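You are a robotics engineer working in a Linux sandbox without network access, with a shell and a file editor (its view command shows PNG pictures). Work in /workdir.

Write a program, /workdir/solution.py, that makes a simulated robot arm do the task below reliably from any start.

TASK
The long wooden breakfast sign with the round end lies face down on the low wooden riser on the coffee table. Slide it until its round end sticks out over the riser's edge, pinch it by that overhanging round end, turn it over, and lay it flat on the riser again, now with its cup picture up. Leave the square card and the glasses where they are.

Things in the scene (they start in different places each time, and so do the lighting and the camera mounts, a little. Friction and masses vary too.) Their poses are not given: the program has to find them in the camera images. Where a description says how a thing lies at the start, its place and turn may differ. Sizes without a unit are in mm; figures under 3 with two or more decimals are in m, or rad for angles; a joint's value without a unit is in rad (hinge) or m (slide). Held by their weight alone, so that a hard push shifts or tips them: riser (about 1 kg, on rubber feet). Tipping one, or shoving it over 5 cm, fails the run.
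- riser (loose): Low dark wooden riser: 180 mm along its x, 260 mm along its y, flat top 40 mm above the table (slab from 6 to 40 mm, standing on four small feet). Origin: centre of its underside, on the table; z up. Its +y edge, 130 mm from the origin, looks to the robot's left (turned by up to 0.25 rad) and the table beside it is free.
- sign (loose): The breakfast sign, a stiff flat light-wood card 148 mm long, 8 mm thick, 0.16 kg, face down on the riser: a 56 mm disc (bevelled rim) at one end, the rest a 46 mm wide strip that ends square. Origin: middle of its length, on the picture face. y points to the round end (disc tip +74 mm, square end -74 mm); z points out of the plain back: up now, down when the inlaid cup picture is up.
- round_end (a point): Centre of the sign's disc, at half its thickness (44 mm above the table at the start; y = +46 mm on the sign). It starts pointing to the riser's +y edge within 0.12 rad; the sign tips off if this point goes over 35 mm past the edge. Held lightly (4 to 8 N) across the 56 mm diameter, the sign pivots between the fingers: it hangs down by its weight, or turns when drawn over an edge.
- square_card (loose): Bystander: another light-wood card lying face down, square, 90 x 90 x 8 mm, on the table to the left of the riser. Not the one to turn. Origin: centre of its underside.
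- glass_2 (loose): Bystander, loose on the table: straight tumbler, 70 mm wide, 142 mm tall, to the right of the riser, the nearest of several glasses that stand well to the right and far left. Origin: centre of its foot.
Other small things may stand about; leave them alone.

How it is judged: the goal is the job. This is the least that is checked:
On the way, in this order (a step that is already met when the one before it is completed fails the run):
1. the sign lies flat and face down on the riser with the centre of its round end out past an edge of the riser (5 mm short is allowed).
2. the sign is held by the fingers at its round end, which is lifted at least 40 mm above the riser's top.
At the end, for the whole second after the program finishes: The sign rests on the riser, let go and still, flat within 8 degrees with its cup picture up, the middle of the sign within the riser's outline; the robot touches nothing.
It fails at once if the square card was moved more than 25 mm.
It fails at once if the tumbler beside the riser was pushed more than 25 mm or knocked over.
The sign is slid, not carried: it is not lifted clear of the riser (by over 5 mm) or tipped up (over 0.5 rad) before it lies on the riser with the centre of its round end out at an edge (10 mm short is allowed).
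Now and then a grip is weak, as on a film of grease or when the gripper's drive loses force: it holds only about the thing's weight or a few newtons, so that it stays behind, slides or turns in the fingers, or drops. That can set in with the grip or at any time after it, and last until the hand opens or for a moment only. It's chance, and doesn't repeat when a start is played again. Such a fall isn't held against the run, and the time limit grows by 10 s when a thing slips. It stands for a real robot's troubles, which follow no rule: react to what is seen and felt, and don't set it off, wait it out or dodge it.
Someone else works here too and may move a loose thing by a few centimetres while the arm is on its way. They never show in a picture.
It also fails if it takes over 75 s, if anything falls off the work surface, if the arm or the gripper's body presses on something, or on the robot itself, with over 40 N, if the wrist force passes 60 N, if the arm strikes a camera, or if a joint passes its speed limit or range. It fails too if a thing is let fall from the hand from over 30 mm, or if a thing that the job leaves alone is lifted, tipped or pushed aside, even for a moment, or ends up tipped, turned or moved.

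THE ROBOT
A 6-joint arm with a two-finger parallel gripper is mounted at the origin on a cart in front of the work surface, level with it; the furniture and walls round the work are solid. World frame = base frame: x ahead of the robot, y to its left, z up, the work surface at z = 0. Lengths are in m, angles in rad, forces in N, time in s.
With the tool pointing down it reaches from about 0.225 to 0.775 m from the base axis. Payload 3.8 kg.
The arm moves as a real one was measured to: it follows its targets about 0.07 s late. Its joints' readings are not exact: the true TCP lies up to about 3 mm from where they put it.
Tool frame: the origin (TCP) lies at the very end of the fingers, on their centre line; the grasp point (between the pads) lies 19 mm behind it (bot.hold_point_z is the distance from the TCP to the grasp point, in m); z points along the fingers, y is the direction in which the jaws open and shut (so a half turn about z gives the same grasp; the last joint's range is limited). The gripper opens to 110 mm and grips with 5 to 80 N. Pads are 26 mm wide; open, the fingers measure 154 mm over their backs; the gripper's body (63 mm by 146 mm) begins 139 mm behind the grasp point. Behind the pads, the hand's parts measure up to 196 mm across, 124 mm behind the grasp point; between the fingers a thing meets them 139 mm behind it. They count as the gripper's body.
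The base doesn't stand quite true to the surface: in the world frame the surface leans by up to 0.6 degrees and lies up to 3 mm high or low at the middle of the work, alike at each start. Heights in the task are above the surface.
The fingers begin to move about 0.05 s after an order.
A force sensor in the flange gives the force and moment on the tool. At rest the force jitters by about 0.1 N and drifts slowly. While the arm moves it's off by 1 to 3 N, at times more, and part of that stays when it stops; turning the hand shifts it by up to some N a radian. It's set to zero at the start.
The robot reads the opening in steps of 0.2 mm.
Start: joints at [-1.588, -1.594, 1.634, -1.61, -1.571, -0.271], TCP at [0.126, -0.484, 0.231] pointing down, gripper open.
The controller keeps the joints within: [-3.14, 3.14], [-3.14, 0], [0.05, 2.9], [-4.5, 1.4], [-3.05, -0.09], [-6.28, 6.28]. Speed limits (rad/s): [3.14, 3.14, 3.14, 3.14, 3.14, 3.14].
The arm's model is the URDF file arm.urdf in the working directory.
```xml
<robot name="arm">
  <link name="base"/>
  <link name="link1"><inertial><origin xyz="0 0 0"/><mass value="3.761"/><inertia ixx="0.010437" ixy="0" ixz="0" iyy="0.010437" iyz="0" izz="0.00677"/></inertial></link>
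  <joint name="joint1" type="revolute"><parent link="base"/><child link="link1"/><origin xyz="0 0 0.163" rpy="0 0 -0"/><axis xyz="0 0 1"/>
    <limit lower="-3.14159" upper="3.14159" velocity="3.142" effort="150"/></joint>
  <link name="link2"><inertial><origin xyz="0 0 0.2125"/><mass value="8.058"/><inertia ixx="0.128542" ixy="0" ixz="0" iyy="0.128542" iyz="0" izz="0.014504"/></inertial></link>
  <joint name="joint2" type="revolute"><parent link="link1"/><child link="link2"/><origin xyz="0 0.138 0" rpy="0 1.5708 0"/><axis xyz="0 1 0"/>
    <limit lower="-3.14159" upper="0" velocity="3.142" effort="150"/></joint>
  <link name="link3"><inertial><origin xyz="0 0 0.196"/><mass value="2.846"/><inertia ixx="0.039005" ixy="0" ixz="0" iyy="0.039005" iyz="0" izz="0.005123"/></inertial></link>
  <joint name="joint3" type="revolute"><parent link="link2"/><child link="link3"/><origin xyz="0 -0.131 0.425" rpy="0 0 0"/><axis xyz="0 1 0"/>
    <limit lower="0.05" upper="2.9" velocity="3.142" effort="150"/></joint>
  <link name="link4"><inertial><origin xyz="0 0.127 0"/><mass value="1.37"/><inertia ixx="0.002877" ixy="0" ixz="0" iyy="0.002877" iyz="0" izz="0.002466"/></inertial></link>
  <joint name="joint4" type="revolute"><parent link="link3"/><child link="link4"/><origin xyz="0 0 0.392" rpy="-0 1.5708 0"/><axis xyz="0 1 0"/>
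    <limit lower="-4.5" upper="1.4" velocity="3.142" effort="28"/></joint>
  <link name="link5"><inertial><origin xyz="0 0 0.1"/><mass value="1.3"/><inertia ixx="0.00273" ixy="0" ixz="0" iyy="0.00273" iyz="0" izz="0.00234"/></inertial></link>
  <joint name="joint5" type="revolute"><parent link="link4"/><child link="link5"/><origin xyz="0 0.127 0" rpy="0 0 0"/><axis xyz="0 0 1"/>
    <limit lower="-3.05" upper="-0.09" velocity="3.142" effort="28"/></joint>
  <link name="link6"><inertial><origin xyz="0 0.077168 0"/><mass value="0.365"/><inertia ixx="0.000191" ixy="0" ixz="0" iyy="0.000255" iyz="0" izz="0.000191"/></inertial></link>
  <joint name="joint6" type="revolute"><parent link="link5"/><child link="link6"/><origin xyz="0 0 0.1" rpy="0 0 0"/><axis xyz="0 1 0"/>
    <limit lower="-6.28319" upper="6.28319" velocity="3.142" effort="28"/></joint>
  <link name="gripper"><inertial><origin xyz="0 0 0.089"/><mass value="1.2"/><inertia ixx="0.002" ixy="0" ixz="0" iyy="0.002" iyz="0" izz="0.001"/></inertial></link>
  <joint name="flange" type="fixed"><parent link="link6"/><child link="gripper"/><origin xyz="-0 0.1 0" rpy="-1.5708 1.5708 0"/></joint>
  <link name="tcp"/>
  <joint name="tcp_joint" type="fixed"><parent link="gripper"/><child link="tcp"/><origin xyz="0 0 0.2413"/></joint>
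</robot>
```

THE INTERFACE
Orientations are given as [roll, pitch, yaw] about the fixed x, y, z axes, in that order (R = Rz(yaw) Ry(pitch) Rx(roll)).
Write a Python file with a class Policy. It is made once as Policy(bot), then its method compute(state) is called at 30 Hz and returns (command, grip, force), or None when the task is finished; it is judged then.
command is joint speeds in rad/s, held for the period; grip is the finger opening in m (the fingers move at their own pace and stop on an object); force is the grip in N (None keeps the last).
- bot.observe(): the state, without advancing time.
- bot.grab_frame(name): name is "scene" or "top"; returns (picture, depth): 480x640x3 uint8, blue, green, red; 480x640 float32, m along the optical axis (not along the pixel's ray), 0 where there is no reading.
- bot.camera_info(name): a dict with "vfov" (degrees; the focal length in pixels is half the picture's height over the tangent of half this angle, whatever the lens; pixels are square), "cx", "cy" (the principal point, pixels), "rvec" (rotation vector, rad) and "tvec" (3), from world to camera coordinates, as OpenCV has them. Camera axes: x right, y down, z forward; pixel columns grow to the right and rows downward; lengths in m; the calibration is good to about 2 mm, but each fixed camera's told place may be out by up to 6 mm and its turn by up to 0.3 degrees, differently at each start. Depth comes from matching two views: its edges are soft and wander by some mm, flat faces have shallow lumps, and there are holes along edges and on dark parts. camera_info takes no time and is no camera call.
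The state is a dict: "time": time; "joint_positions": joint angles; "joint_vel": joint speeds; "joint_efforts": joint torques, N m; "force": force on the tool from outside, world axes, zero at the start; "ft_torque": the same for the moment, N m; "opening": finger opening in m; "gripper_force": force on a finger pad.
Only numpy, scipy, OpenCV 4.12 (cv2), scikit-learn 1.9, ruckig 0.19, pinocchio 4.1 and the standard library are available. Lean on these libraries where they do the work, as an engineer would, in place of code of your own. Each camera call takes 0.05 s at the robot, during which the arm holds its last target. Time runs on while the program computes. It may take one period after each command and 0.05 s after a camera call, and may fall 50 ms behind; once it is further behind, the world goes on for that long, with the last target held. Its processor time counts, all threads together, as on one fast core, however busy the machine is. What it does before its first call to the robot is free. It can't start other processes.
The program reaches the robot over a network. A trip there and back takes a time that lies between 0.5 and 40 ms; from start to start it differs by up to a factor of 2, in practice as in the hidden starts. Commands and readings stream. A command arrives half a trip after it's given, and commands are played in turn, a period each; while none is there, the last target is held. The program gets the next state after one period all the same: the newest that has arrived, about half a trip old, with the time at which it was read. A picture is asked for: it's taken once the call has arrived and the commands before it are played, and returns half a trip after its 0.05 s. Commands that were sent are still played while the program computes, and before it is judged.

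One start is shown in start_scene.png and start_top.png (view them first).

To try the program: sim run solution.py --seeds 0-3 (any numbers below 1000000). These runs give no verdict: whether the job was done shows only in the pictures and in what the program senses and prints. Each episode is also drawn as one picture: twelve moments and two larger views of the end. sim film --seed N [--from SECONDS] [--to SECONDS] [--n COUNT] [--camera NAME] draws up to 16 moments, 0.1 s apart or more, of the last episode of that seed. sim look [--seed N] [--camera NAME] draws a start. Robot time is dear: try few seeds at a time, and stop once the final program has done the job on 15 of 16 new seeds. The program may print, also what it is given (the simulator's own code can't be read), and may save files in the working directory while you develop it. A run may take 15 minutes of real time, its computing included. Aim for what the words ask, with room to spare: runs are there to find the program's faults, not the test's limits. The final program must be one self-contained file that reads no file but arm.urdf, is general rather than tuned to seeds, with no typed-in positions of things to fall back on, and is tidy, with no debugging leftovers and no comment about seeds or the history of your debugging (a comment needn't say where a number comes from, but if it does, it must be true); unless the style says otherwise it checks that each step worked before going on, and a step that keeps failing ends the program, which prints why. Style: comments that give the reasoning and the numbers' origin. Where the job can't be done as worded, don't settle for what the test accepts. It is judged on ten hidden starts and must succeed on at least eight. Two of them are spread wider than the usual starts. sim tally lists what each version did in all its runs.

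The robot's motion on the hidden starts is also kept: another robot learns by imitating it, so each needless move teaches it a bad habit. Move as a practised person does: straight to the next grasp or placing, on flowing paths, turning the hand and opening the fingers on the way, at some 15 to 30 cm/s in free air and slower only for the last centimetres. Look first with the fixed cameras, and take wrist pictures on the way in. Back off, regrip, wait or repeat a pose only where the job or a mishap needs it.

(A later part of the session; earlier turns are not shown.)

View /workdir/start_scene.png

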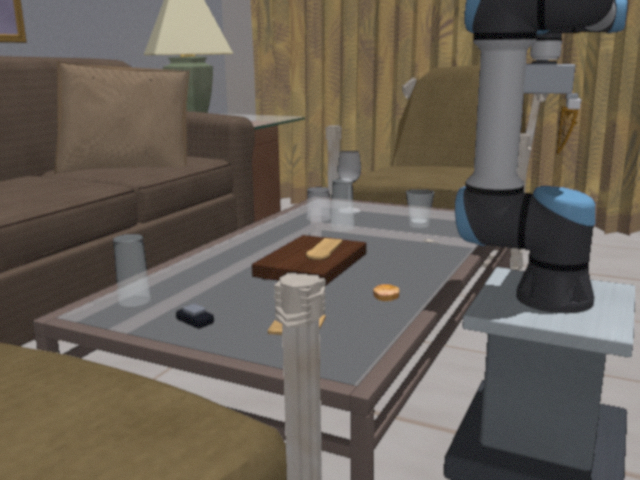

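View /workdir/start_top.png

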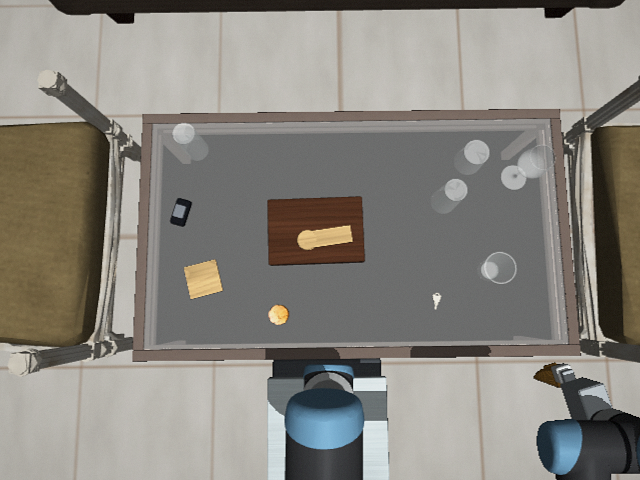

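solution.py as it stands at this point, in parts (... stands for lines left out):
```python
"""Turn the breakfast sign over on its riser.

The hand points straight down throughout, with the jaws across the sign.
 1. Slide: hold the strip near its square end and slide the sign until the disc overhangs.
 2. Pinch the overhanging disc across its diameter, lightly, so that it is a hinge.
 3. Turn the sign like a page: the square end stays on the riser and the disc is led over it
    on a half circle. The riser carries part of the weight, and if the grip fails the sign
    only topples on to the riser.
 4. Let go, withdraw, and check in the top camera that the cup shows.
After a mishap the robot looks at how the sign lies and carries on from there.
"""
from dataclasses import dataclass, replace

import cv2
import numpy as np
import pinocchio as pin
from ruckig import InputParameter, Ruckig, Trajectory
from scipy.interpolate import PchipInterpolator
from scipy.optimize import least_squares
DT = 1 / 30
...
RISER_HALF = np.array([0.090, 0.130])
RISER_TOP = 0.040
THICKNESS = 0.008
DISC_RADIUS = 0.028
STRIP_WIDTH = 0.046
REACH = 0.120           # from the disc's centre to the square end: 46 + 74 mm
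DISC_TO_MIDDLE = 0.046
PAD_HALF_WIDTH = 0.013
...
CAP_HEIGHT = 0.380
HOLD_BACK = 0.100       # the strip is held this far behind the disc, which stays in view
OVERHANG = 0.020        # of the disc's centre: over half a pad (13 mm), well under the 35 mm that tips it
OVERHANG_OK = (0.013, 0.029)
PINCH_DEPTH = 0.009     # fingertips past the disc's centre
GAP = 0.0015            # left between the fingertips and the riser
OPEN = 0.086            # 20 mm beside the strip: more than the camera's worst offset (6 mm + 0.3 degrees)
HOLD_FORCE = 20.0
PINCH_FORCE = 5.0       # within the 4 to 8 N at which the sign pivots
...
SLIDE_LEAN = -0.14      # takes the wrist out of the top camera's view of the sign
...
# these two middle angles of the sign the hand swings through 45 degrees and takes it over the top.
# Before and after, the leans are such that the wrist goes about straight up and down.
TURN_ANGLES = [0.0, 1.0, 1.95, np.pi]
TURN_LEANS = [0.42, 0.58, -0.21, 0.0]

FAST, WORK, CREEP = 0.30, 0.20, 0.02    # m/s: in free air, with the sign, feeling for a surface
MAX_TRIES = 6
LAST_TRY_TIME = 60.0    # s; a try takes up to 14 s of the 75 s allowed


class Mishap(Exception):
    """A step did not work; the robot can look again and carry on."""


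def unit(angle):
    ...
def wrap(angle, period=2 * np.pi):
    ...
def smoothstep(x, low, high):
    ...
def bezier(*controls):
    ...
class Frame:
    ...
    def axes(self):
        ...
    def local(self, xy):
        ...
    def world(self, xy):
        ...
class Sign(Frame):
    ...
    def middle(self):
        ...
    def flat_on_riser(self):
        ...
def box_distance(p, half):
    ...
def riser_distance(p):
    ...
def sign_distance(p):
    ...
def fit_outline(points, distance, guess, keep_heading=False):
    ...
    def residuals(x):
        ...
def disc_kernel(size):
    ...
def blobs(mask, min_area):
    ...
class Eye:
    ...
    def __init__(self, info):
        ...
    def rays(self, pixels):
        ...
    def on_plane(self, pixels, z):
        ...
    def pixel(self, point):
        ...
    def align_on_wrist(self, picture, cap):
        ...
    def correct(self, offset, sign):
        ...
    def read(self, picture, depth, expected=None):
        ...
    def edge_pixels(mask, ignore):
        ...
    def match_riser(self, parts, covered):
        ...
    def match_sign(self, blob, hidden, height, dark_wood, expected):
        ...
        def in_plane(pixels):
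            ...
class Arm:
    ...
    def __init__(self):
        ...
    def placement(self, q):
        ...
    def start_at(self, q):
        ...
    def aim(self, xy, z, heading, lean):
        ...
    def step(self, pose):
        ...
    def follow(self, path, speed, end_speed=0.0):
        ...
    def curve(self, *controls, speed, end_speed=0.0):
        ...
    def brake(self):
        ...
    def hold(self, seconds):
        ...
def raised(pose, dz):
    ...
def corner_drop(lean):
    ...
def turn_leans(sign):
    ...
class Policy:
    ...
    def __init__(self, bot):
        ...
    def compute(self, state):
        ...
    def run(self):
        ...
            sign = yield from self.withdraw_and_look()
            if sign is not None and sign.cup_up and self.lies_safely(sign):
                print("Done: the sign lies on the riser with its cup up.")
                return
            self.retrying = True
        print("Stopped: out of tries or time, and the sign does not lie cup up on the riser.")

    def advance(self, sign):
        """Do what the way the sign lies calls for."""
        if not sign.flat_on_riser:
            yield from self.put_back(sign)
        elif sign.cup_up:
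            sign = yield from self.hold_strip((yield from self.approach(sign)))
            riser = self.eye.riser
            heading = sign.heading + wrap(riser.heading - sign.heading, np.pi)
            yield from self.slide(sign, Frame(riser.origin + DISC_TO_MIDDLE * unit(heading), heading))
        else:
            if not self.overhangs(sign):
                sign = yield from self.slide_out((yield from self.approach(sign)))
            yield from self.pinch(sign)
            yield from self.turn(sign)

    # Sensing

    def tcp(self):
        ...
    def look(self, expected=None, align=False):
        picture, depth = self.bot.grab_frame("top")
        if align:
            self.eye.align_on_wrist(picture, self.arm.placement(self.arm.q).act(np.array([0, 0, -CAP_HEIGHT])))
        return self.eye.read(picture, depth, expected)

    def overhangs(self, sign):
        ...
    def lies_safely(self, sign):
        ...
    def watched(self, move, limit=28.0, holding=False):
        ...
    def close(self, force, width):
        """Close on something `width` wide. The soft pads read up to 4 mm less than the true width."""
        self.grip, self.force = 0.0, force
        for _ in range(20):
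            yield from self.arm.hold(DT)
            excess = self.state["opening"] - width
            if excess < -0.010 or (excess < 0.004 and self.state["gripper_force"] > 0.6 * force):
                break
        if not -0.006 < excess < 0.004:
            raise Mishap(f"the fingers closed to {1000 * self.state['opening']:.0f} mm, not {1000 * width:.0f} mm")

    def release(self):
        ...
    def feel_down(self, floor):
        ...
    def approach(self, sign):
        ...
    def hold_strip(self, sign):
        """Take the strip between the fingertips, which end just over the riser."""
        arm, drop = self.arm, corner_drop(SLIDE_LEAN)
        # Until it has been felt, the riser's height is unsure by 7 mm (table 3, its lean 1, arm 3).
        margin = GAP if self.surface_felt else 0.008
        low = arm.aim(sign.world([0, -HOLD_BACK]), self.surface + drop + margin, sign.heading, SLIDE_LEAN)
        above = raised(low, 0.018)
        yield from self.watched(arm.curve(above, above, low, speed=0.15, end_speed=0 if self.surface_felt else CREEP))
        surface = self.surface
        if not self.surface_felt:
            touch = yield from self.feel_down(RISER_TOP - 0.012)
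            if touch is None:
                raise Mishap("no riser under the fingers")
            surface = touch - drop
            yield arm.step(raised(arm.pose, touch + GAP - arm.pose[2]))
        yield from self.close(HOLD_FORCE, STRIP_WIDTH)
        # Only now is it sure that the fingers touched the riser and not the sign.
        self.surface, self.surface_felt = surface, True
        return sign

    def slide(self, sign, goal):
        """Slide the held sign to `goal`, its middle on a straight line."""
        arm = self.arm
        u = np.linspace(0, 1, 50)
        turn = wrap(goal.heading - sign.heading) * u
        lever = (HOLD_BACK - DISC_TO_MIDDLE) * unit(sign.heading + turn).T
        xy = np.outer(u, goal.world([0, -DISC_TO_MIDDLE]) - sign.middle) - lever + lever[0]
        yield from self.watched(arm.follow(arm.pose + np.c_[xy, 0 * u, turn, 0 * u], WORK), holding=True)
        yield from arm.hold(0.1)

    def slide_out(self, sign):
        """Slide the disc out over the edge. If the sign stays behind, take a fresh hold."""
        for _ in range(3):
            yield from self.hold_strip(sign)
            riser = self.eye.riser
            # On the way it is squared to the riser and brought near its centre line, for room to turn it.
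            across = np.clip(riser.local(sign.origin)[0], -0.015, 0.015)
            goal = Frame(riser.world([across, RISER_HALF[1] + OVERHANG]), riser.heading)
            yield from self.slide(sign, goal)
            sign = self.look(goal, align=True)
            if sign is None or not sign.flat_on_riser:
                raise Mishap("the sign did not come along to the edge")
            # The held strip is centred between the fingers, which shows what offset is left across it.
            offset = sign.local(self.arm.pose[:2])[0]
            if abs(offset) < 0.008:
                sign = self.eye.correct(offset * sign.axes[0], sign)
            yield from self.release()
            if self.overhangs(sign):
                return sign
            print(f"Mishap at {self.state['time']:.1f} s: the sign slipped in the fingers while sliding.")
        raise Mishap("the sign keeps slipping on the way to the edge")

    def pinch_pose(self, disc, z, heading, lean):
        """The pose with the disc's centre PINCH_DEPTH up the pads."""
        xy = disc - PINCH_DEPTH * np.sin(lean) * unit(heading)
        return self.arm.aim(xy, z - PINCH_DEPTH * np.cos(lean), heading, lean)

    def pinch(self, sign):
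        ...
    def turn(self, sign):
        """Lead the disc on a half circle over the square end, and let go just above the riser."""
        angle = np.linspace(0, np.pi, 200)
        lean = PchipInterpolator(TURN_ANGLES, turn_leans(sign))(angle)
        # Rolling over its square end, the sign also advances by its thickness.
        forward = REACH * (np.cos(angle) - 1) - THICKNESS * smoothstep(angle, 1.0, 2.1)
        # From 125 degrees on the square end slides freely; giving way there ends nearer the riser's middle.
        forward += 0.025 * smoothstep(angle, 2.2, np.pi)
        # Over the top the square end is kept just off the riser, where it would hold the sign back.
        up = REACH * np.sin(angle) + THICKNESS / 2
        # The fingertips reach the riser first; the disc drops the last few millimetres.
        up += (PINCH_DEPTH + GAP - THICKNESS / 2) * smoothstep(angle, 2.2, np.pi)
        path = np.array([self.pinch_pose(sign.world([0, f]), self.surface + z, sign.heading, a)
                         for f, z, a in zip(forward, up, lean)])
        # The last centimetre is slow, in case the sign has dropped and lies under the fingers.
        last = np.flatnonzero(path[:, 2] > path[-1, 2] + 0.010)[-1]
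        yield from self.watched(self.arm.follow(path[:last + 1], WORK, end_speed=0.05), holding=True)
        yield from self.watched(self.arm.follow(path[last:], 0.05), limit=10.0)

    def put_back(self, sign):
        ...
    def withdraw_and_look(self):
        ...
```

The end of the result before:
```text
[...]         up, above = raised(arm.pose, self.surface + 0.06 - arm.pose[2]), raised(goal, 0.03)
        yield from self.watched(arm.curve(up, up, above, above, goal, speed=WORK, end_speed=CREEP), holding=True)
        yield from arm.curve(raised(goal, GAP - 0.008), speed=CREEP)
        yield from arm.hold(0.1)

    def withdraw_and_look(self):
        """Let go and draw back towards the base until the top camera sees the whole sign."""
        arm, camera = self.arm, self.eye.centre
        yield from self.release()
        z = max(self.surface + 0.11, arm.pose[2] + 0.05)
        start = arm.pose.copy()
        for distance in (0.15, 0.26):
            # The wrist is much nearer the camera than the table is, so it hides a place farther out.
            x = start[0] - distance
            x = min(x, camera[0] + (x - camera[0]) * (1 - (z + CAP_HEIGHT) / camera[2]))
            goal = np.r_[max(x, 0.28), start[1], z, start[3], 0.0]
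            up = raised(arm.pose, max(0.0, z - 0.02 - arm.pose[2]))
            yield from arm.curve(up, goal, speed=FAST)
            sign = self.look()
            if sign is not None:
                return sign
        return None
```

```bash
cd /workdir; python - <<'E'
s=open('solution.py').read()
def rep(a,b):
    global s
    assert s.count(a)==1,a
    s=s.replace(a,b)
def between(a,b,new):
    global s
    i=s.index(a); j=s.index(b,i); s=s[:i]+new+s[j:]
between("The hand points straight down","After a mishap",'''The hand comes from above throughout, with the jaws across the sign.
 1. Slide: hold the strip near its square end and slide the sign until the disc overhangs.
 2. Pinch the overhanging disc across its diameter, lightly, so that it is a hinge.
 3. Turn the sign like a page: the disc is led on a half circle over the square end, which stays
    on or just above the riser. So if the grip fails, the sign only topples on to the riser.
 4. Let go, withdraw, and check in the top camera that the cup shows.
''')
rep("LAST_TRY_TIME = 60.0    # s; a try takes up to 14 s of the 75 s allowed","LAST_TRY_TIME = 58.0    # s; 75 s are allowed, and a try takes about 12 s, or more with a fresh hold")
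rep("The soft pads read up to 4 mm less than the true width.","The opening was seen to read up to 4 mm less than that.")
between("    def advance","    # Sensing",'''    def advance(self, sign):
        """Do what the way the sign lies calls for."""
        if not sign.flat_on_riser:
            yield from self.put_back(sign)
        elif sign.cup_up:
            yield from self.slide_in(sign)
        else:
            if not self.overhangs(sign):
                sign = yield from self.slide_out(sign)
            yield from self.pinch(sign)
            yield from self.turn(sign)

''')
rep("    # Sensing\n","    # Sensing and checks\n")
rep("        self.surface, self.surface_felt = surface, True\n        return sign\n","        self.surface, self.surface_felt = surface, True\n")
rep('''take a fresh hold."""
''','''take a fresh hold."""
        sign = yield from self.approach(sign)
''')
rep('''    def pinch_pose''','''    def slide_in(self, sign):
        """Slide a sign that has come down cup up, but too near an edge, to the riser's middle."""
        sign = yield from self.approach(sign)
        yield from self.hold_strip(sign)
        riser = self.eye.riser
        heading = sign.heading + wrap(riser.heading - sign.heading, np.pi)
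        yield from self.slide(sign, Frame(riser.origin + DISC_TO_MIDDLE * unit(heading), heading))

    def pinch_pose''')
rep("goal.world([0, -DISC_TO_MIDDLE]) - sign.middle","goal.world([0, -DISC_TO_MIDDLE]) - sign.middle")
rep('''        # Over the top the square end is kept just off the riser, where it would hold the sign back.
''','''        # Keeping the 4 mm it starts with over the top holds the square end just off the riser,
        # whose friction would otherwise hold the sign back.
''')
rep('''            self.eye.align_on_wrist(picture, self.arm.placement(self.arm.q).act(np.array([0, 0, -CAP_HEIGHT])))
''','''            cap = self.arm.placement(self.arm.q).act(np.array([0, 0, -CAP_HEIGHT]))
            self.eye.align_on_wrist(picture, cap)
''')
open('solution.py','w').write(s)
E
sed -n '1,/^class Arm/p' solution.py; sim run solution.py --seeds 100-107
```

```text
"""Turn the breakfast sign over on its riser.

The hand comes from above throughout, with the jaws across the sign.
 1. Slide: hold the strip near its square end and slide the sign until the disc overhangs.
 2. Pinch the overhanging disc across its diameter, lightly, so that it is a hinge.
 3. Turn the sign like a page: the disc is led on a half circle over the square end, which stays
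    on or just above the riser. So if the grip fails, the sign only topples on to the riser.
 4. Let go, withdraw, and check in the top camera that the cup shows.
After a mishap the robot looks at how the sign lies and carries on from there.
"""
from dataclasses import dataclass, replace

import cv2
import numpy as np
import pinocchio as pin
from ruckig import InputParameter, Ruckig, Trajectory
from scipy.interpolate import PchipInterpolator
from scipy.optimize import least_squares

DT = 1 / 30

# Sizes from the task description (m).
RISER_HALF = np.array([0.090, 0.130])
RISER_TOP = 0.040
THICKNESS = 0.008
DISC_RADIUS = 0.028
STRIP_WIDTH = 0.046
REACH = 0.120           # from the disc's centre to the square end: 46 + 74 mm
DISC_TO_MIDDLE = 0.046
PAD_HALF_WIDTH = 0.013

# The blue cap on top of the wrist lies on the tool's axis. This distance from the TCP is the one at
# which views of it from different angles gave the same camera offset.
CAP_HEIGHT = 0.380

HOLD_BACK = 0.100       # the strip is held this far behind the disc, which stays in view
OVERHANG = 0.020        # of the disc's centre: over half a pad (13 mm), well under the 35 mm that tips it
OVERHANG_OK = (0.013, 0.029)
PINCH_DEPTH = 0.009     # fingertips past the disc's centre
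GAP = 0.0015            # left between the fingertips and the riser
OPEN = 0.086            # 20 mm beside the strip: more than the camera's worst offset (6 mm + 0.3 degrees)
HOLD_FORCE = 20.0
PINCH_FORCE = 5.0       # within the 4 to 8 N at which the sign pivots

# Lean of the hand (rad), positive with the wrist towards where the round end points.
SLIDE_LEAN = -0.14      # takes the wrist out of the top camera's view of the sign
# Friction in the pinch stalls the sign short of upright (measured: 20 degrees at 6 N), so between
# these two middle angles of the sign the hand swings through 45 degrees and takes it over the top.
# Before and after, the leans are such that the wrist goes about straight up and down.
TURN_ANGLES = [0.0, 1.0, 1.95, np.pi]
TURN_LEANS = [0.42, 0.58, -0.21, 0.0]

FAST, WORK, CREEP = 0.30, 0.20, 0.02    # m/s: in free air, with the sign, feeling for a surface
MAX_TRIES = 6
LAST_TRY_TIME = 58.0    # s; 75 s are allowed, and a try takes about 12 s, or more with a fresh hold


class Mishap(Exception):
    """A step did not work; the robot can look again and carry on."""


def unit(angle):
    return np.array([np.cos(angle), np.sin(angle)])


def wrap(angle, period=2 * np.pi):
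    return (angle + period / 2) % period - period / 2


def smoothstep(x, low, high):
    u = np.clip((x - low) / (high - low), 0, 1)
    return u * u * (3 - 2 * u)


def bezier(*controls):
    """Points along the Bezier curve with these control points (de Casteljau)."""
    u = np.linspace(0, 1, 200)[:, None]
    points = [np.asarray(c, float) for c in controls]
    while len(points) > 1:
        points = [(1 - u) * a + u * b for a, b in zip(points, points[1:])]
    return points[0]


@dataclass
class Frame:
    """A place in the table's plane; heading is the direction of the thing's own y axis."""
    origin: np.ndarray
    heading: float

    @property
    def axes(self):
        return np.array([unit(self.heading - np.pi / 2), unit(self.heading)])

    def local(self, xy):
        return (xy - self.origin) @ self.axes.T

    def world(self, xy):
        return self.origin + np.asarray(xy) @ self.axes


@dataclass
class Sign(Frame):
    """Origin at the disc's centre, heading from the square end to the disc."""
    disc_height: float      # of the disc's underside, over the table
    end_height: float       # of the square end's underside
    cup_up: bool

    @property
    def middle(self):
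        return self.world([0, -DISC_TO_MIDDLE])

    @property
    def flat_on_riser(self):
        # Depth is lumpy by a few mm; a sign that has tipped off is some 40 mm lower at one end.
        return max(abs(self.disc_height - RISER_TOP), abs(self.end_height - RISER_TOP)) < 0.014


def box_distance(p, half):
    d = np.abs(p) - half
    return np.linalg.norm(np.maximum(d, 0), axis=1) + np.minimum(d.max(axis=1), 0)


def riser_distance(p):
    return box_distance(p, RISER_HALF)


def sign_distance(p):
    strip = box_distance(p + [0, REACH / 2], [STRIP_WIDTH / 2, REACH / 2])
    return np.minimum(strip, np.linalg.norm(p, axis=1) - DISC_RADIUS)


def fit_outline(points, distance, guess, keep_heading=False):
    """Fit a known outline to edge points. Returns its frame and the share of points on it.

    Blur makes a mask a little too fat or thin all round, so a swell is fitted as well.
    """
    def residuals(x):
        misses = distance(Frame(x[:2], x[2]).local(points)) - x[3]
        return np.r_[misses, 3 * x[3], 10 * keep_heading * (x[2] - guess.heading)]

    fit = least_squares(residuals, [*guess.origin, guess.heading, 0.0], loss="soft_l1",
                        f_scale=0.0015, x_scale=[1, 1, 15, 1], max_nfev=25, xtol=1e-4)
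    return Frame(fit.x[:2], fit.x[2]), np.mean(np.abs(fit.fun) < 0.004)


def disc_kernel(size):
    return cv2.getStructuringElement(cv2.MORPH_ELLIPSE, (size, size))


def blobs(mask, min_area):
    """The mask's connected parts, largest first."""
    _, labels, stats, _ = cv2.connectedComponentsWithStats(mask.astype(np.uint8))
    areas = stats[1:, cv2.CC_STAT_AREA]
    return [labels == k + 1 for k in np.argsort(-areas) if areas[k] >= min_area]


class Eye:
    """Finds the riser and the sign in the top camera (about 2.7 mm a pixel).

    Outlines come from colour, which is sharp; depth only tells what is high and what is low.
    """

    def __init__(self, info):
        self.rotation = cv2.Rodrigues(np.asarray(info["rvec"], float))[0]
        self.centre = -self.rotation.T @ np.asarray(info["tvec"], float)
        self.focal = 240 / np.tan(np.radians(info["vfov"]) / 2)
        self.principal = np.array([info["cx"], info["cy"]])
        pixels = np.dstack(np.meshgrid(np.arange(640), np.arange(480)))
        self.ray_z = self.rays(pixels)[..., 2].astype(np.float32)
        self.shift = np.zeros(2)    # correction to the camera's told place
        self.table_z = self.table_colour = self.riser = None
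        self.riser_hue = 0.36       # the highest measured; replaced once the riser has been seen

    def rays(self, pixels):
        xy = (pixels - self.principal) / self.focal
        return np.concatenate([xy, np.ones_like(xy[..., :1])], axis=-1) @ self.rotation

    def on_plane(self, pixels, z):
        rays = self.rays(np.asarray(pixels, float))
        scale = (z - self.centre[2]) / rays[..., 2]
        return self.centre[:2] + self.shift + rays[..., :2] * scale[..., None]

    def pixel(self, point):
        p = self.rotation @ (point - self.centre - [*self.shift, 0])
        return self.principal + self.focal * p[:2] / p[2]

    def align_on_wrist(self, picture, cap):
        """Cancel the camera's offset (up to 13 mm, half a pad) by where it sees the wrist's cap."""
        u, v = np.round(self.pixel(cap)).astype(int)
        half = 36   # pixels; the cap's radius is about 20
        window = picture[max(v - half, 0):v + half, max(u - half, 0):u + half].astype(np.float32)
        if window.shape[:2] != (2 * half, 2 * half):
            return
        found = blobs(window[..., 0] > 1.2 * window[..., 2] + 10, 800)
        if found:
            pixel = np.argwhere(found[0]).mean(axis=0)[::-1] + [u - half, v - half]
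            shift = self.shift + cap[:2] - self.on_plane(pixel, cap[2])
            if np.linalg.norm(shift) < 0.020:
                self.shift = shift

    def correct(self, offset, sign):
        """Shift this and all later readings by `offset`."""
        self.shift = self.shift + offset
        self.riser = replace(self.riser, origin=self.riser.origin + offset)
        return replace(sign, origin=sign.origin + offset)

    def read(self, picture, depth, expected=None):
        """Update self.riser and return the sign, or None if it cannot be made out.

        Given the Frame where it is expected, part of the strip may be hidden.
        """
        z = cv2.medianBlur(depth, 3) * self.ray_z + np.float32(self.centre[2])
        if self.table_z is None:
            table = np.abs(z) < 0.015
            if not table.any():
                return None
            self.table_z = np.median(z[table])
            self.table_colour = np.median(picture[table], axis=0).astype(np.float32)
        height = z - self.table_z
        # Holes come out at the camera's height, so they count as hidden along with the arm.
        hidden = cv2.morphologyEx((height > 0.08).astype(np.uint8), cv2.MORPH_OPEN, disc_kernel(5))
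        hidden = cv2.dilate(hidden, disc_kernel(5)) > 0
        low = ~hidden & (height > -0.02)

        # Colours are taken relative to the grey table's. The woods differ in this hue, which neither the
        # arm's shadow nor a grey sheen changes: measured about 0.32 on the riser, 0.5 or more on the sign.
        # In bright light the sign washes out, but it is then far brighter than the table.
        blue, green, red = cv2.split(cv2.GaussianBlur(picture, (3, 3), 0.6) / self.table_colour)
        hue = (green - blue) / np.maximum(red - blue, 0.02)
        wood = low & ((blue < 0.8 * red) | (red > 1.7))
        light_wood = wood & (((hue > self.riser_hue + 0.11) & (green > 0.4)) | (red > 1.7))
        dark_wood = wood & ~light_wood
        # Drop specks, bridge the picture's dark lines, then drop thin fringes.
        light_wood = cv2.medianBlur(light_wood.astype(np.uint8), 3)
        light_wood = cv2.morphologyEx(light_wood, cv2.MORPH_CLOSE, disc_kernel(7))
        light_wood = cv2.morphologyEx(light_wood, cv2.MORPH_OPEN, disc_kernel(5)) > 0

        # The arm and the sign may cut the riser's top into several parts.
        parts = [part for part in blobs(dark_wood, 60) if np.median(height[part]) > RISER_TOP / 2]
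        riser = self.match_riser(parts, hidden | light_wood) if parts else None
        if riser is None:
            return None
        self.riser, self.riser_hue = riser, np.median(hue[parts[0]])
        for blob in blobs(light_wood, 150):
            sign = self.match_sign(blob, hidden, height, dark_wood, expected)
            if sign is not None:
                return sign
        return None

    @staticmethod
    def edge_pixels(mask, ignore):
        """The mask's outer edge, without the parts within two pixels of `ignore`."""
        contours, _ = cv2.findContours(mask.astype(np.uint8), cv2.RETR_EXTERNAL, cv2.CHAIN_APPROX_NONE)
        pixels = np.concatenate(contours)[:, 0]
        ignore = cv2.dilate(ignore.astype(np.uint8), disc_kernel(5))
        return pixels[ignore[pixels[:, 1], pixels[:, 0]] == 0]

    def match_riser(self, parts, covered):
        guess = self.riser
        if guess is None:
            points = self.on_plane(np.argwhere(parts[0])[:, ::-1], RISER_TOP)
            centre, (a, b), degrees = cv2.minAreaRect(points.astype(np.float32))
            long_side = np.radians(degrees) + (np.pi / 2 if b > a else 0)
            guess = Frame(np.array(centre), np.pi / 2 + wrap(long_side - np.pi / 2, np.pi))
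        points = self.on_plane(self.edge_pixels(np.any(parts, axis=0), covered), RISER_TOP)
        points = points[riser_distance(guess.local(points)) < 0.08]
        if len(points) < 40:
            return None
        riser, share = fit_outline(points, riser_distance, guess)
        return riser if share > 0.7 else None

    def match_sign(self, blob, hidden, height, dark_wood, expected):
        """The sign, if this light blob has its outline (the card and other small things do not)."""
        contours, _ = cv2.findContours(blob.astype(np.uint8), cv2.RETR_EXTERNAL, cv2.CHAIN_APPROX_NONE)
        blob = cv2.drawContours(np.zeros(blob.shape, np.uint8), contours, -1, 1, cv2.FILLED)
        inset = cv2.distanceTransform(blob, cv2.DIST_L2, 5)
        core = (inset > 3) & ~hidden & (height < 0.08)      # depth is soft near edges
        edge = self.edge_pixels(blob, hidden)
        if core.sum() < 50 or len(edge) < 30:
            return None
        pixels, heights = np.argwhere(core)[:, ::-1], height[core]
        body = self.on_plane(pixels, heights)
        centre, top = body.mean(axis=0), heights.mean()
        if np.linalg.norm(centre - self.riser.origin) > 0.30:
            return None

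        # A sign that has tipped off the riser slopes and looks short, so it is fitted in its own plane.
        gradient = np.linalg.lstsq(body - centre, heights - top)[0]
        if np.linalg.norm(gradient) < 0.15:     # no more than the depth's lumps
            gradient = np.zeros(2)
        unfold = np.eye(2) + np.outer(gradient, gradient) / (1 + np.sqrt(1 + gradient @ gradient))

        def in_plane(pixels):
            level = top + (self.on_plane(pixels, top) - centre) @ gradient
            return (self.on_plane(pixels, level) - centre) @ unfold

        # The disc should be the widest part, but it is only 10 mm wider: the other end is tried too.
        disc, edge = in_plane(cv2.minMaxLoc(inset)[3]), in_plane(edge)
        fits = [fit_outline(edge, sign_distance, Frame(p, np.arctan2(p[1], p[0]))) for p in (disc, -disc)]
        frame, share = min(fits, key=lambda fit: np.abs(sign_distance(fit[0].local(edge))).mean())
        seen = -frame.local(edge)[:, 1].min()      # how much of the strip shows
        if share < 0.85 or seen < REACH - 0.015:
            if expected is None:
                return None
            allowed = 0.08      # "a few centimetres" that it may have been moved
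            if share < 0.85 or seen < 0.045:
                # Little more than the disc shows, which tells no heading: it can only confirm what is expected.
                guess = Frame(expected.origin - centre, expected.heading)
                frame, share = fit_outline(edge, sign_distance, guess, keep_heading=True)
                allowed = 0.012
            if share < 0.85 or np.linalg.norm(centre + frame.origin - expected.origin) > allowed:
                return None
        disc, end = np.linalg.solve(unfold, frame.world([[0, 0], [0, -REACH]]).T).T
        # The cup is an inlay of dark wood that fills about half of this circle.
        cup = np.linalg.norm(frame.local(in_plane(pixels)), axis=1) < 0.012
        cup_up = dark_wood[core][cup].sum() > 0.15 * cup.sum()
        return Sign(centre + disc, np.arctan2(*(disc - end)[::-1]), top + disc @ gradient - THICKNESS,
                    top + end @ gradient - THICKNESS, cup_up)


class Arm:
seed 100: ran (13.04 s, 0.13 s of it while the program computed)
  peaks (forces smoothed over 0.04 s; joint_speed as a share of its limit): {'wrist_N': 6.44, 'joint_speed': 0.33}
  printed:
    Done: the sign lies on the riser with its cup up.
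seed 101: ran (12.47 s)
  peaks (forces smoothed over 0.04 s; joint_speed as a share of its limit): {'wrist_N': 7.42, 'joint_speed': 0.3}
  printed:
    Done: the sign lies on the riser with its cup up.
seed 102: ran (12.04 s)
  peaks (forces smoothed over 0.04 s; joint_speed as a share of its limit): {'wrist_N': 4.89, 'joint_speed': 0.34}
  printed:
    Done: the sign lies on the riser with its cup up.
seed 103: ran (12.21 s)
  peaks (forces smoothed over 0.04 s; joint_speed as a share of its limit): {'wrist_N': 11.28, 'joint_speed': 0.33}
  printed:
    Done: the sign lies on the riser with its cup up.
seed 104: ran (12.71 s)
  peaks (forces smoothed over 0.04 s; joint_speed as a share of its limit): {'wrist_N': 7.19, 'joint_speed': 0.31}
  printed:
    Done: the sign lies on the riser with its cup up.
seed 105: ran (13.07 s)
  peaks (forces smoothed over 0.04 s; joint_speed as a share of its limit): {'wrist_N': 6.24, 'joint_speed': 0.28}
  printed:
    Done: the sign lies on the riser with its cup up.
seed 106: ran (12.77 s)
  peaks (forces smoothed over 0.04 s; joint_speed as a share of its limit): {'wrist_N': 9.53, 'joint_speed': 0.29}
  printed:
    Done: the sign lies on the riser with its cup up.
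seed 107: ran (12.71 s)
  peaks (forces smoothed over 0.04 s; joint_speed as a share of its limit): {'wrist_N': 5.79, 'joint_speed': 0.3}
  printed:
    Done: the sign lies on the riser with its cup up.
seed 100 drawn, picture: /workdir/pics/film_29_100.png
seed 101 drawn, picture: /workdir/pics/film_29_101.png
seed 102 drawn, picture: /workdir/pics/film_29_102.png
seed 103 drawn, picture: /workdir/pics/film_29_103.png
seed 104 drawn, picture: /workdir/pics/film_29_104.png
seed 105 drawn, picture: /workdir/pics/film_29_105.png
seed 106 drawn, picture: /workdir/pics/film_29_106.png
seed 107 drawn, picture: /workdir/pics/film_29_107.png
8 run
```

```bash
cd /workdir; sim run solution.py --seeds 108-115 | grep -v drawn; python - <<'E'
import cv2,glob,numpy as np
T=[]
for s in range(100,116):
    im=cv2.imread(sorted(glob.glob(f'pics/film_*_{s}.png'))[-1]); t=im[675+80:675+350,100:560].copy(); cv2.putText(t,str(s),(5,20),0,.7,(0,0,255),2); T.append(t)
cv2.imwrite('dev/a.png',np.vstack([np.hstack(T[i:i+4]) for i in range(0,16,4)]))
E
```

View /workdir/dev/a.png

```text
seed 108: ran (15.94 s, 0.05 s of it while the program computed)
  peaks (forces smoothed over 0.04 s; joint_speed as a share of its limit): {'wrist_N': 11.13, 'joint_speed': 0.31}
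  printed:
    Mishap at 7.3 s: the sign slipped out of the fingers.
    Done: the sign lies on the riser with its cup up.
seed 109: ran (23.02 s, 0.11 s of it while the program computed)
  peaks (forces smoothed over 0.04 s; joint_speed as a share of its limit): {'wrist_N': 11.8, 'joint_speed': 0.3}
  printed:
    Mishap at 5.4 s: the sign did not come along to the edge.
    Mishap at 11.7 s: the sign slipped out of the fingers.
    Done: the sign lies on the riser with its cup up.
seed 110: ran (12.81 s)
  peaks (forces smoothed over 0.04 s; joint_speed as a share of its limit): {'wrist_N': 6.46, 'joint_speed': 0.3}
  printed:
    Done: the sign lies on the riser with its cup up.
seed 111: ran (12.7 s, 0.06 s of it while the program computed)
  peaks (forces smoothed over 0.04 s; joint_speed as a share of its limit): {'wrist_N': 6.01, 'joint_speed': 0.29}
  printed:
    Done: the sign lies on the riser with its cup up.
seed 112: ran (13.0 s)
  peaks (forces smoothed over 0.04 s; joint_speed as a share of its limit): {'wrist_N': 6.68, 'joint_speed': 0.39}
  printed:
    Done: the sign lies on the riser with its cup up.
seed 113: ran (12.49 s)
  peaks (forces smoothed over 0.04 s; joint_speed as a share of its limit): {'wrist_N': 7.23, 'joint_speed': 0.29}
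  printed:
    Done: the sign lies on the riser with its cup up.
seed 114: ran (12.25 s)
  peaks (forces smoothed over 0.04 s; joint_speed as a share of its limit): {'wrist_N': 6.91, 'joint_speed': 0.32}
  printed:
    Done: the sign lies on the riser with its cup up.
seed 115: ran (12.47 s)
  peaks (forces smoothed over 0.04 s; joint_speed as a share of its limit): {'wrist_N': 6.43, 'joint_speed': 0.3}
  printed:
    Done: the sign lies on the riser with its cup up.
8 run
```

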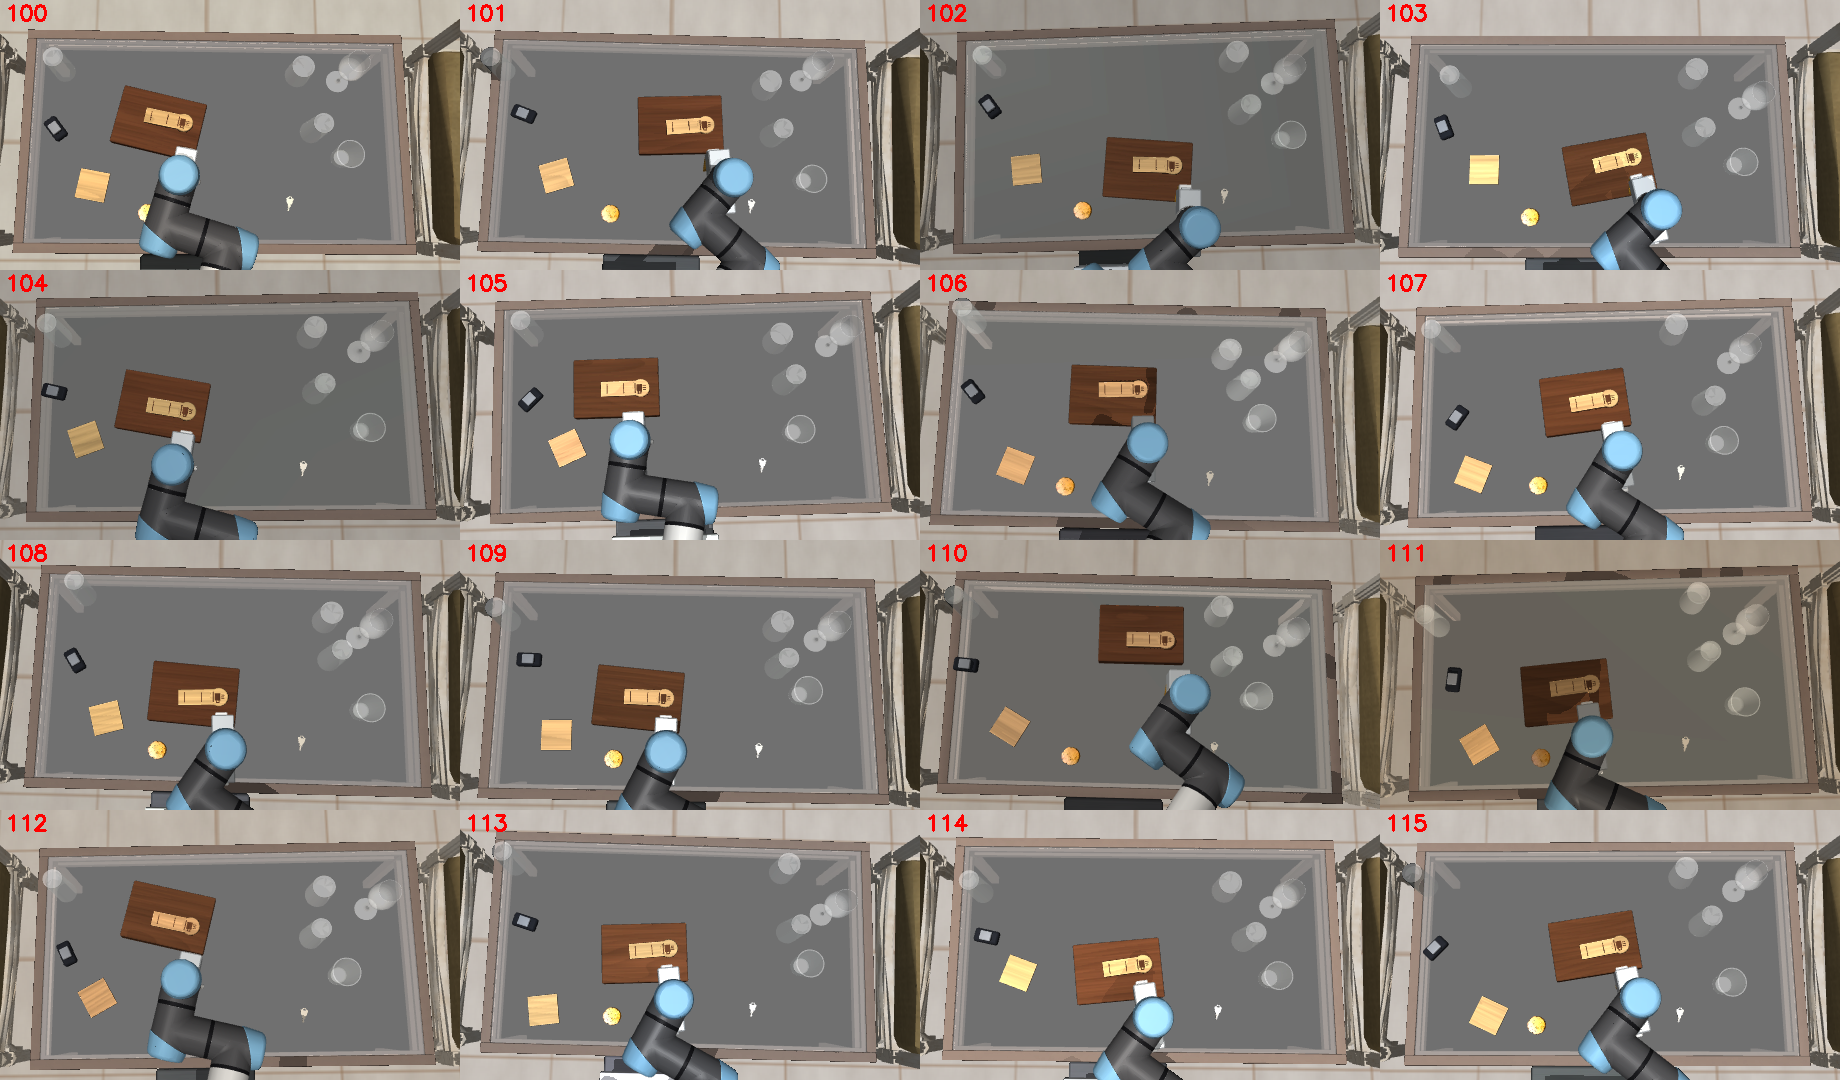

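```bash
cd /workdir; sim film --seed 108 --from 6.3 --to 7.8 --n 12; sim film --seed 109 --from 3.6 --to 13.2 --n 16 --camera top; sim film --seed 110 --from 1 --to 11.5 --n 16; ls -t pics | head -3
```

```text
picture: /workdir/pics/part_3_108.png
picture: /workdir/pics/part_4_109.png
picture: /workdir/pics/part_5_110.png
part_5_110.png
part_4_109.png
part_3_108.png
```

View /workdir/pics/part_3_108.png

View /workdir/pics/part_4_109.png

View /workdir/pics/part_5_110.png

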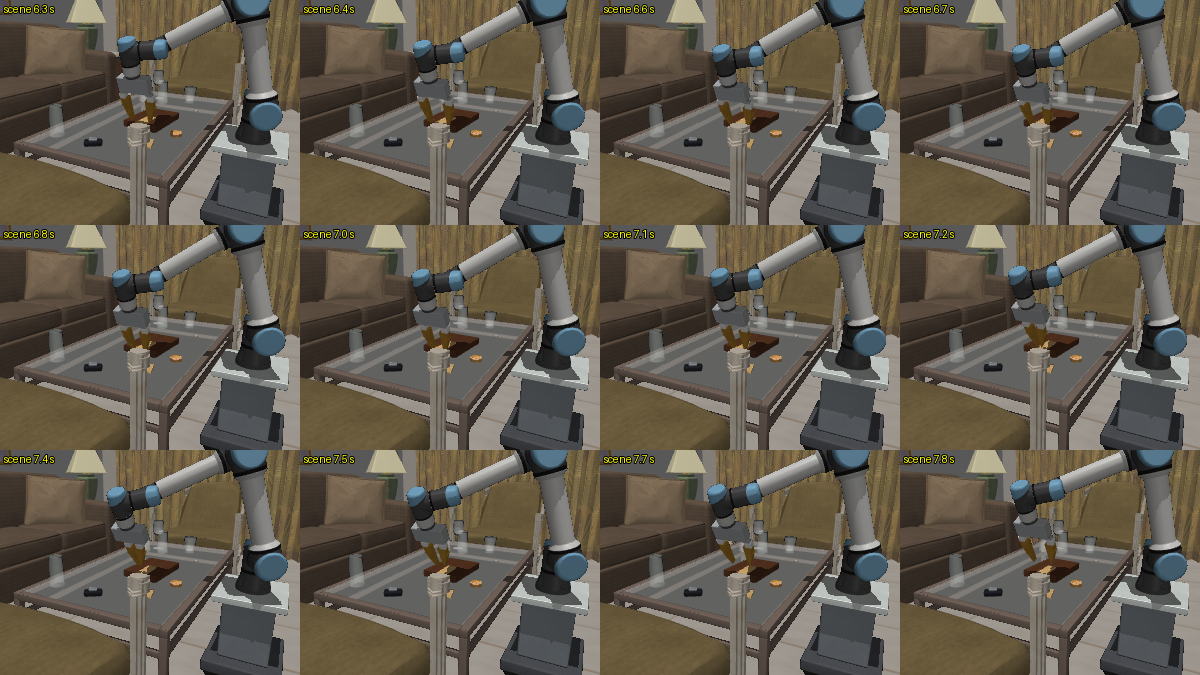

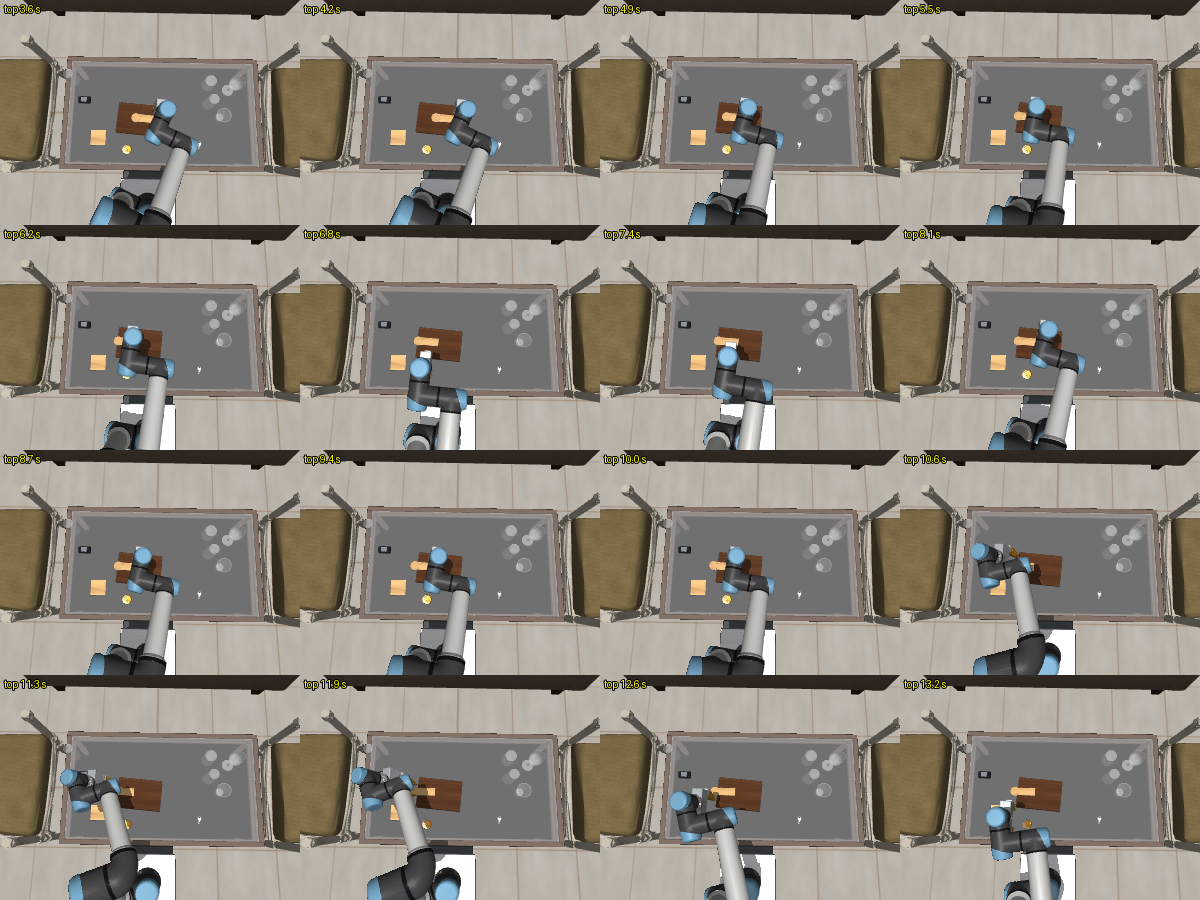

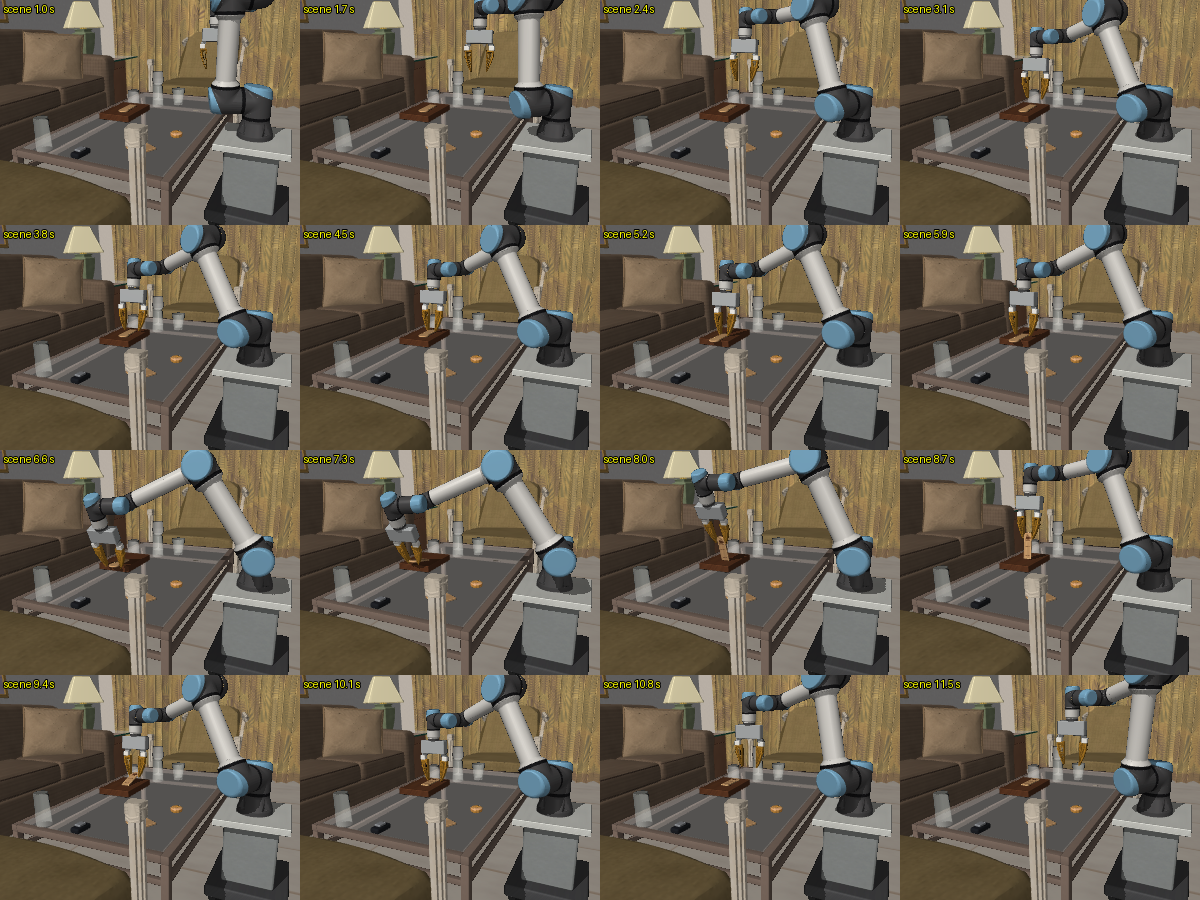

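```bash
cd /workdir; sim run solution.py --seeds 108-109 | grep -v drawn; sim tally | tail -8; rm -rf __pycache__; grep -n "seed\|pickle\|open(" solution.py
```

```text
seed 108: ran (12.42 s)
  peaks (forces smoothed over 0.04 s; joint_speed as a share of its limit): {'wrist_N': 10.9, 'joint_speed': 0.31}
  printed:
    Done: the sign lies on the riser with its cup up.
seed 109: ran (12.54 s)
  peaks (forces smoothed over 0.04 s; joint_speed as a share of its limit): {'wrist_N': 7.5, 'joint_speed': 0.29}
  printed:
    Done: the sign lies on the riser with its cup up.
2 run
version 2, dev/probe.py: 1 runs, on seeds 0; peak wrist force 20 N, highest fall 0 mm, largest shift of a thing to be left alone 0 mm
version 3, dev/t.py: 2 runs, on seeds 1-2; peak wrist force 7 N, highest fall 0 mm, largest shift of a thing to be left alone 0 mm
version 4, dev/t.py: 3 runs, on seeds 1-3; peak wrist force 11 N, highest fall 3 mm, largest shift of a thing to be left alone 0 mm
version 5, dev/t.py: 6 runs, on seeds 4-9; peak wrist force 7 N, highest fall 1 mm, largest shift of a thing to be left alone 0 mm
version 6, dev/i1.py: 1 runs, on seeds 10; peak wrist force 3 N, highest fall 31 mm, largest shift of a thing to be left alone 0 mm
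version 7, dev/i2.py: 1 runs, on seeds 11; peak wrist force 9 N, highest fall 1 mm, largest shift of a thing to be left alone 0 mm
version 8, dev/i1.py: 1 runs, on seeds 10; peak wrist force 10 N, highest fall 26 mm, largest shift of a thing to be left alone 0 mm
version 9, solution.py as it stands: 18 runs, on seeds 100-115; peak wrist force 12 N, highest fall 6 mm, largest shift of a thing to be left alone 0 mm
```

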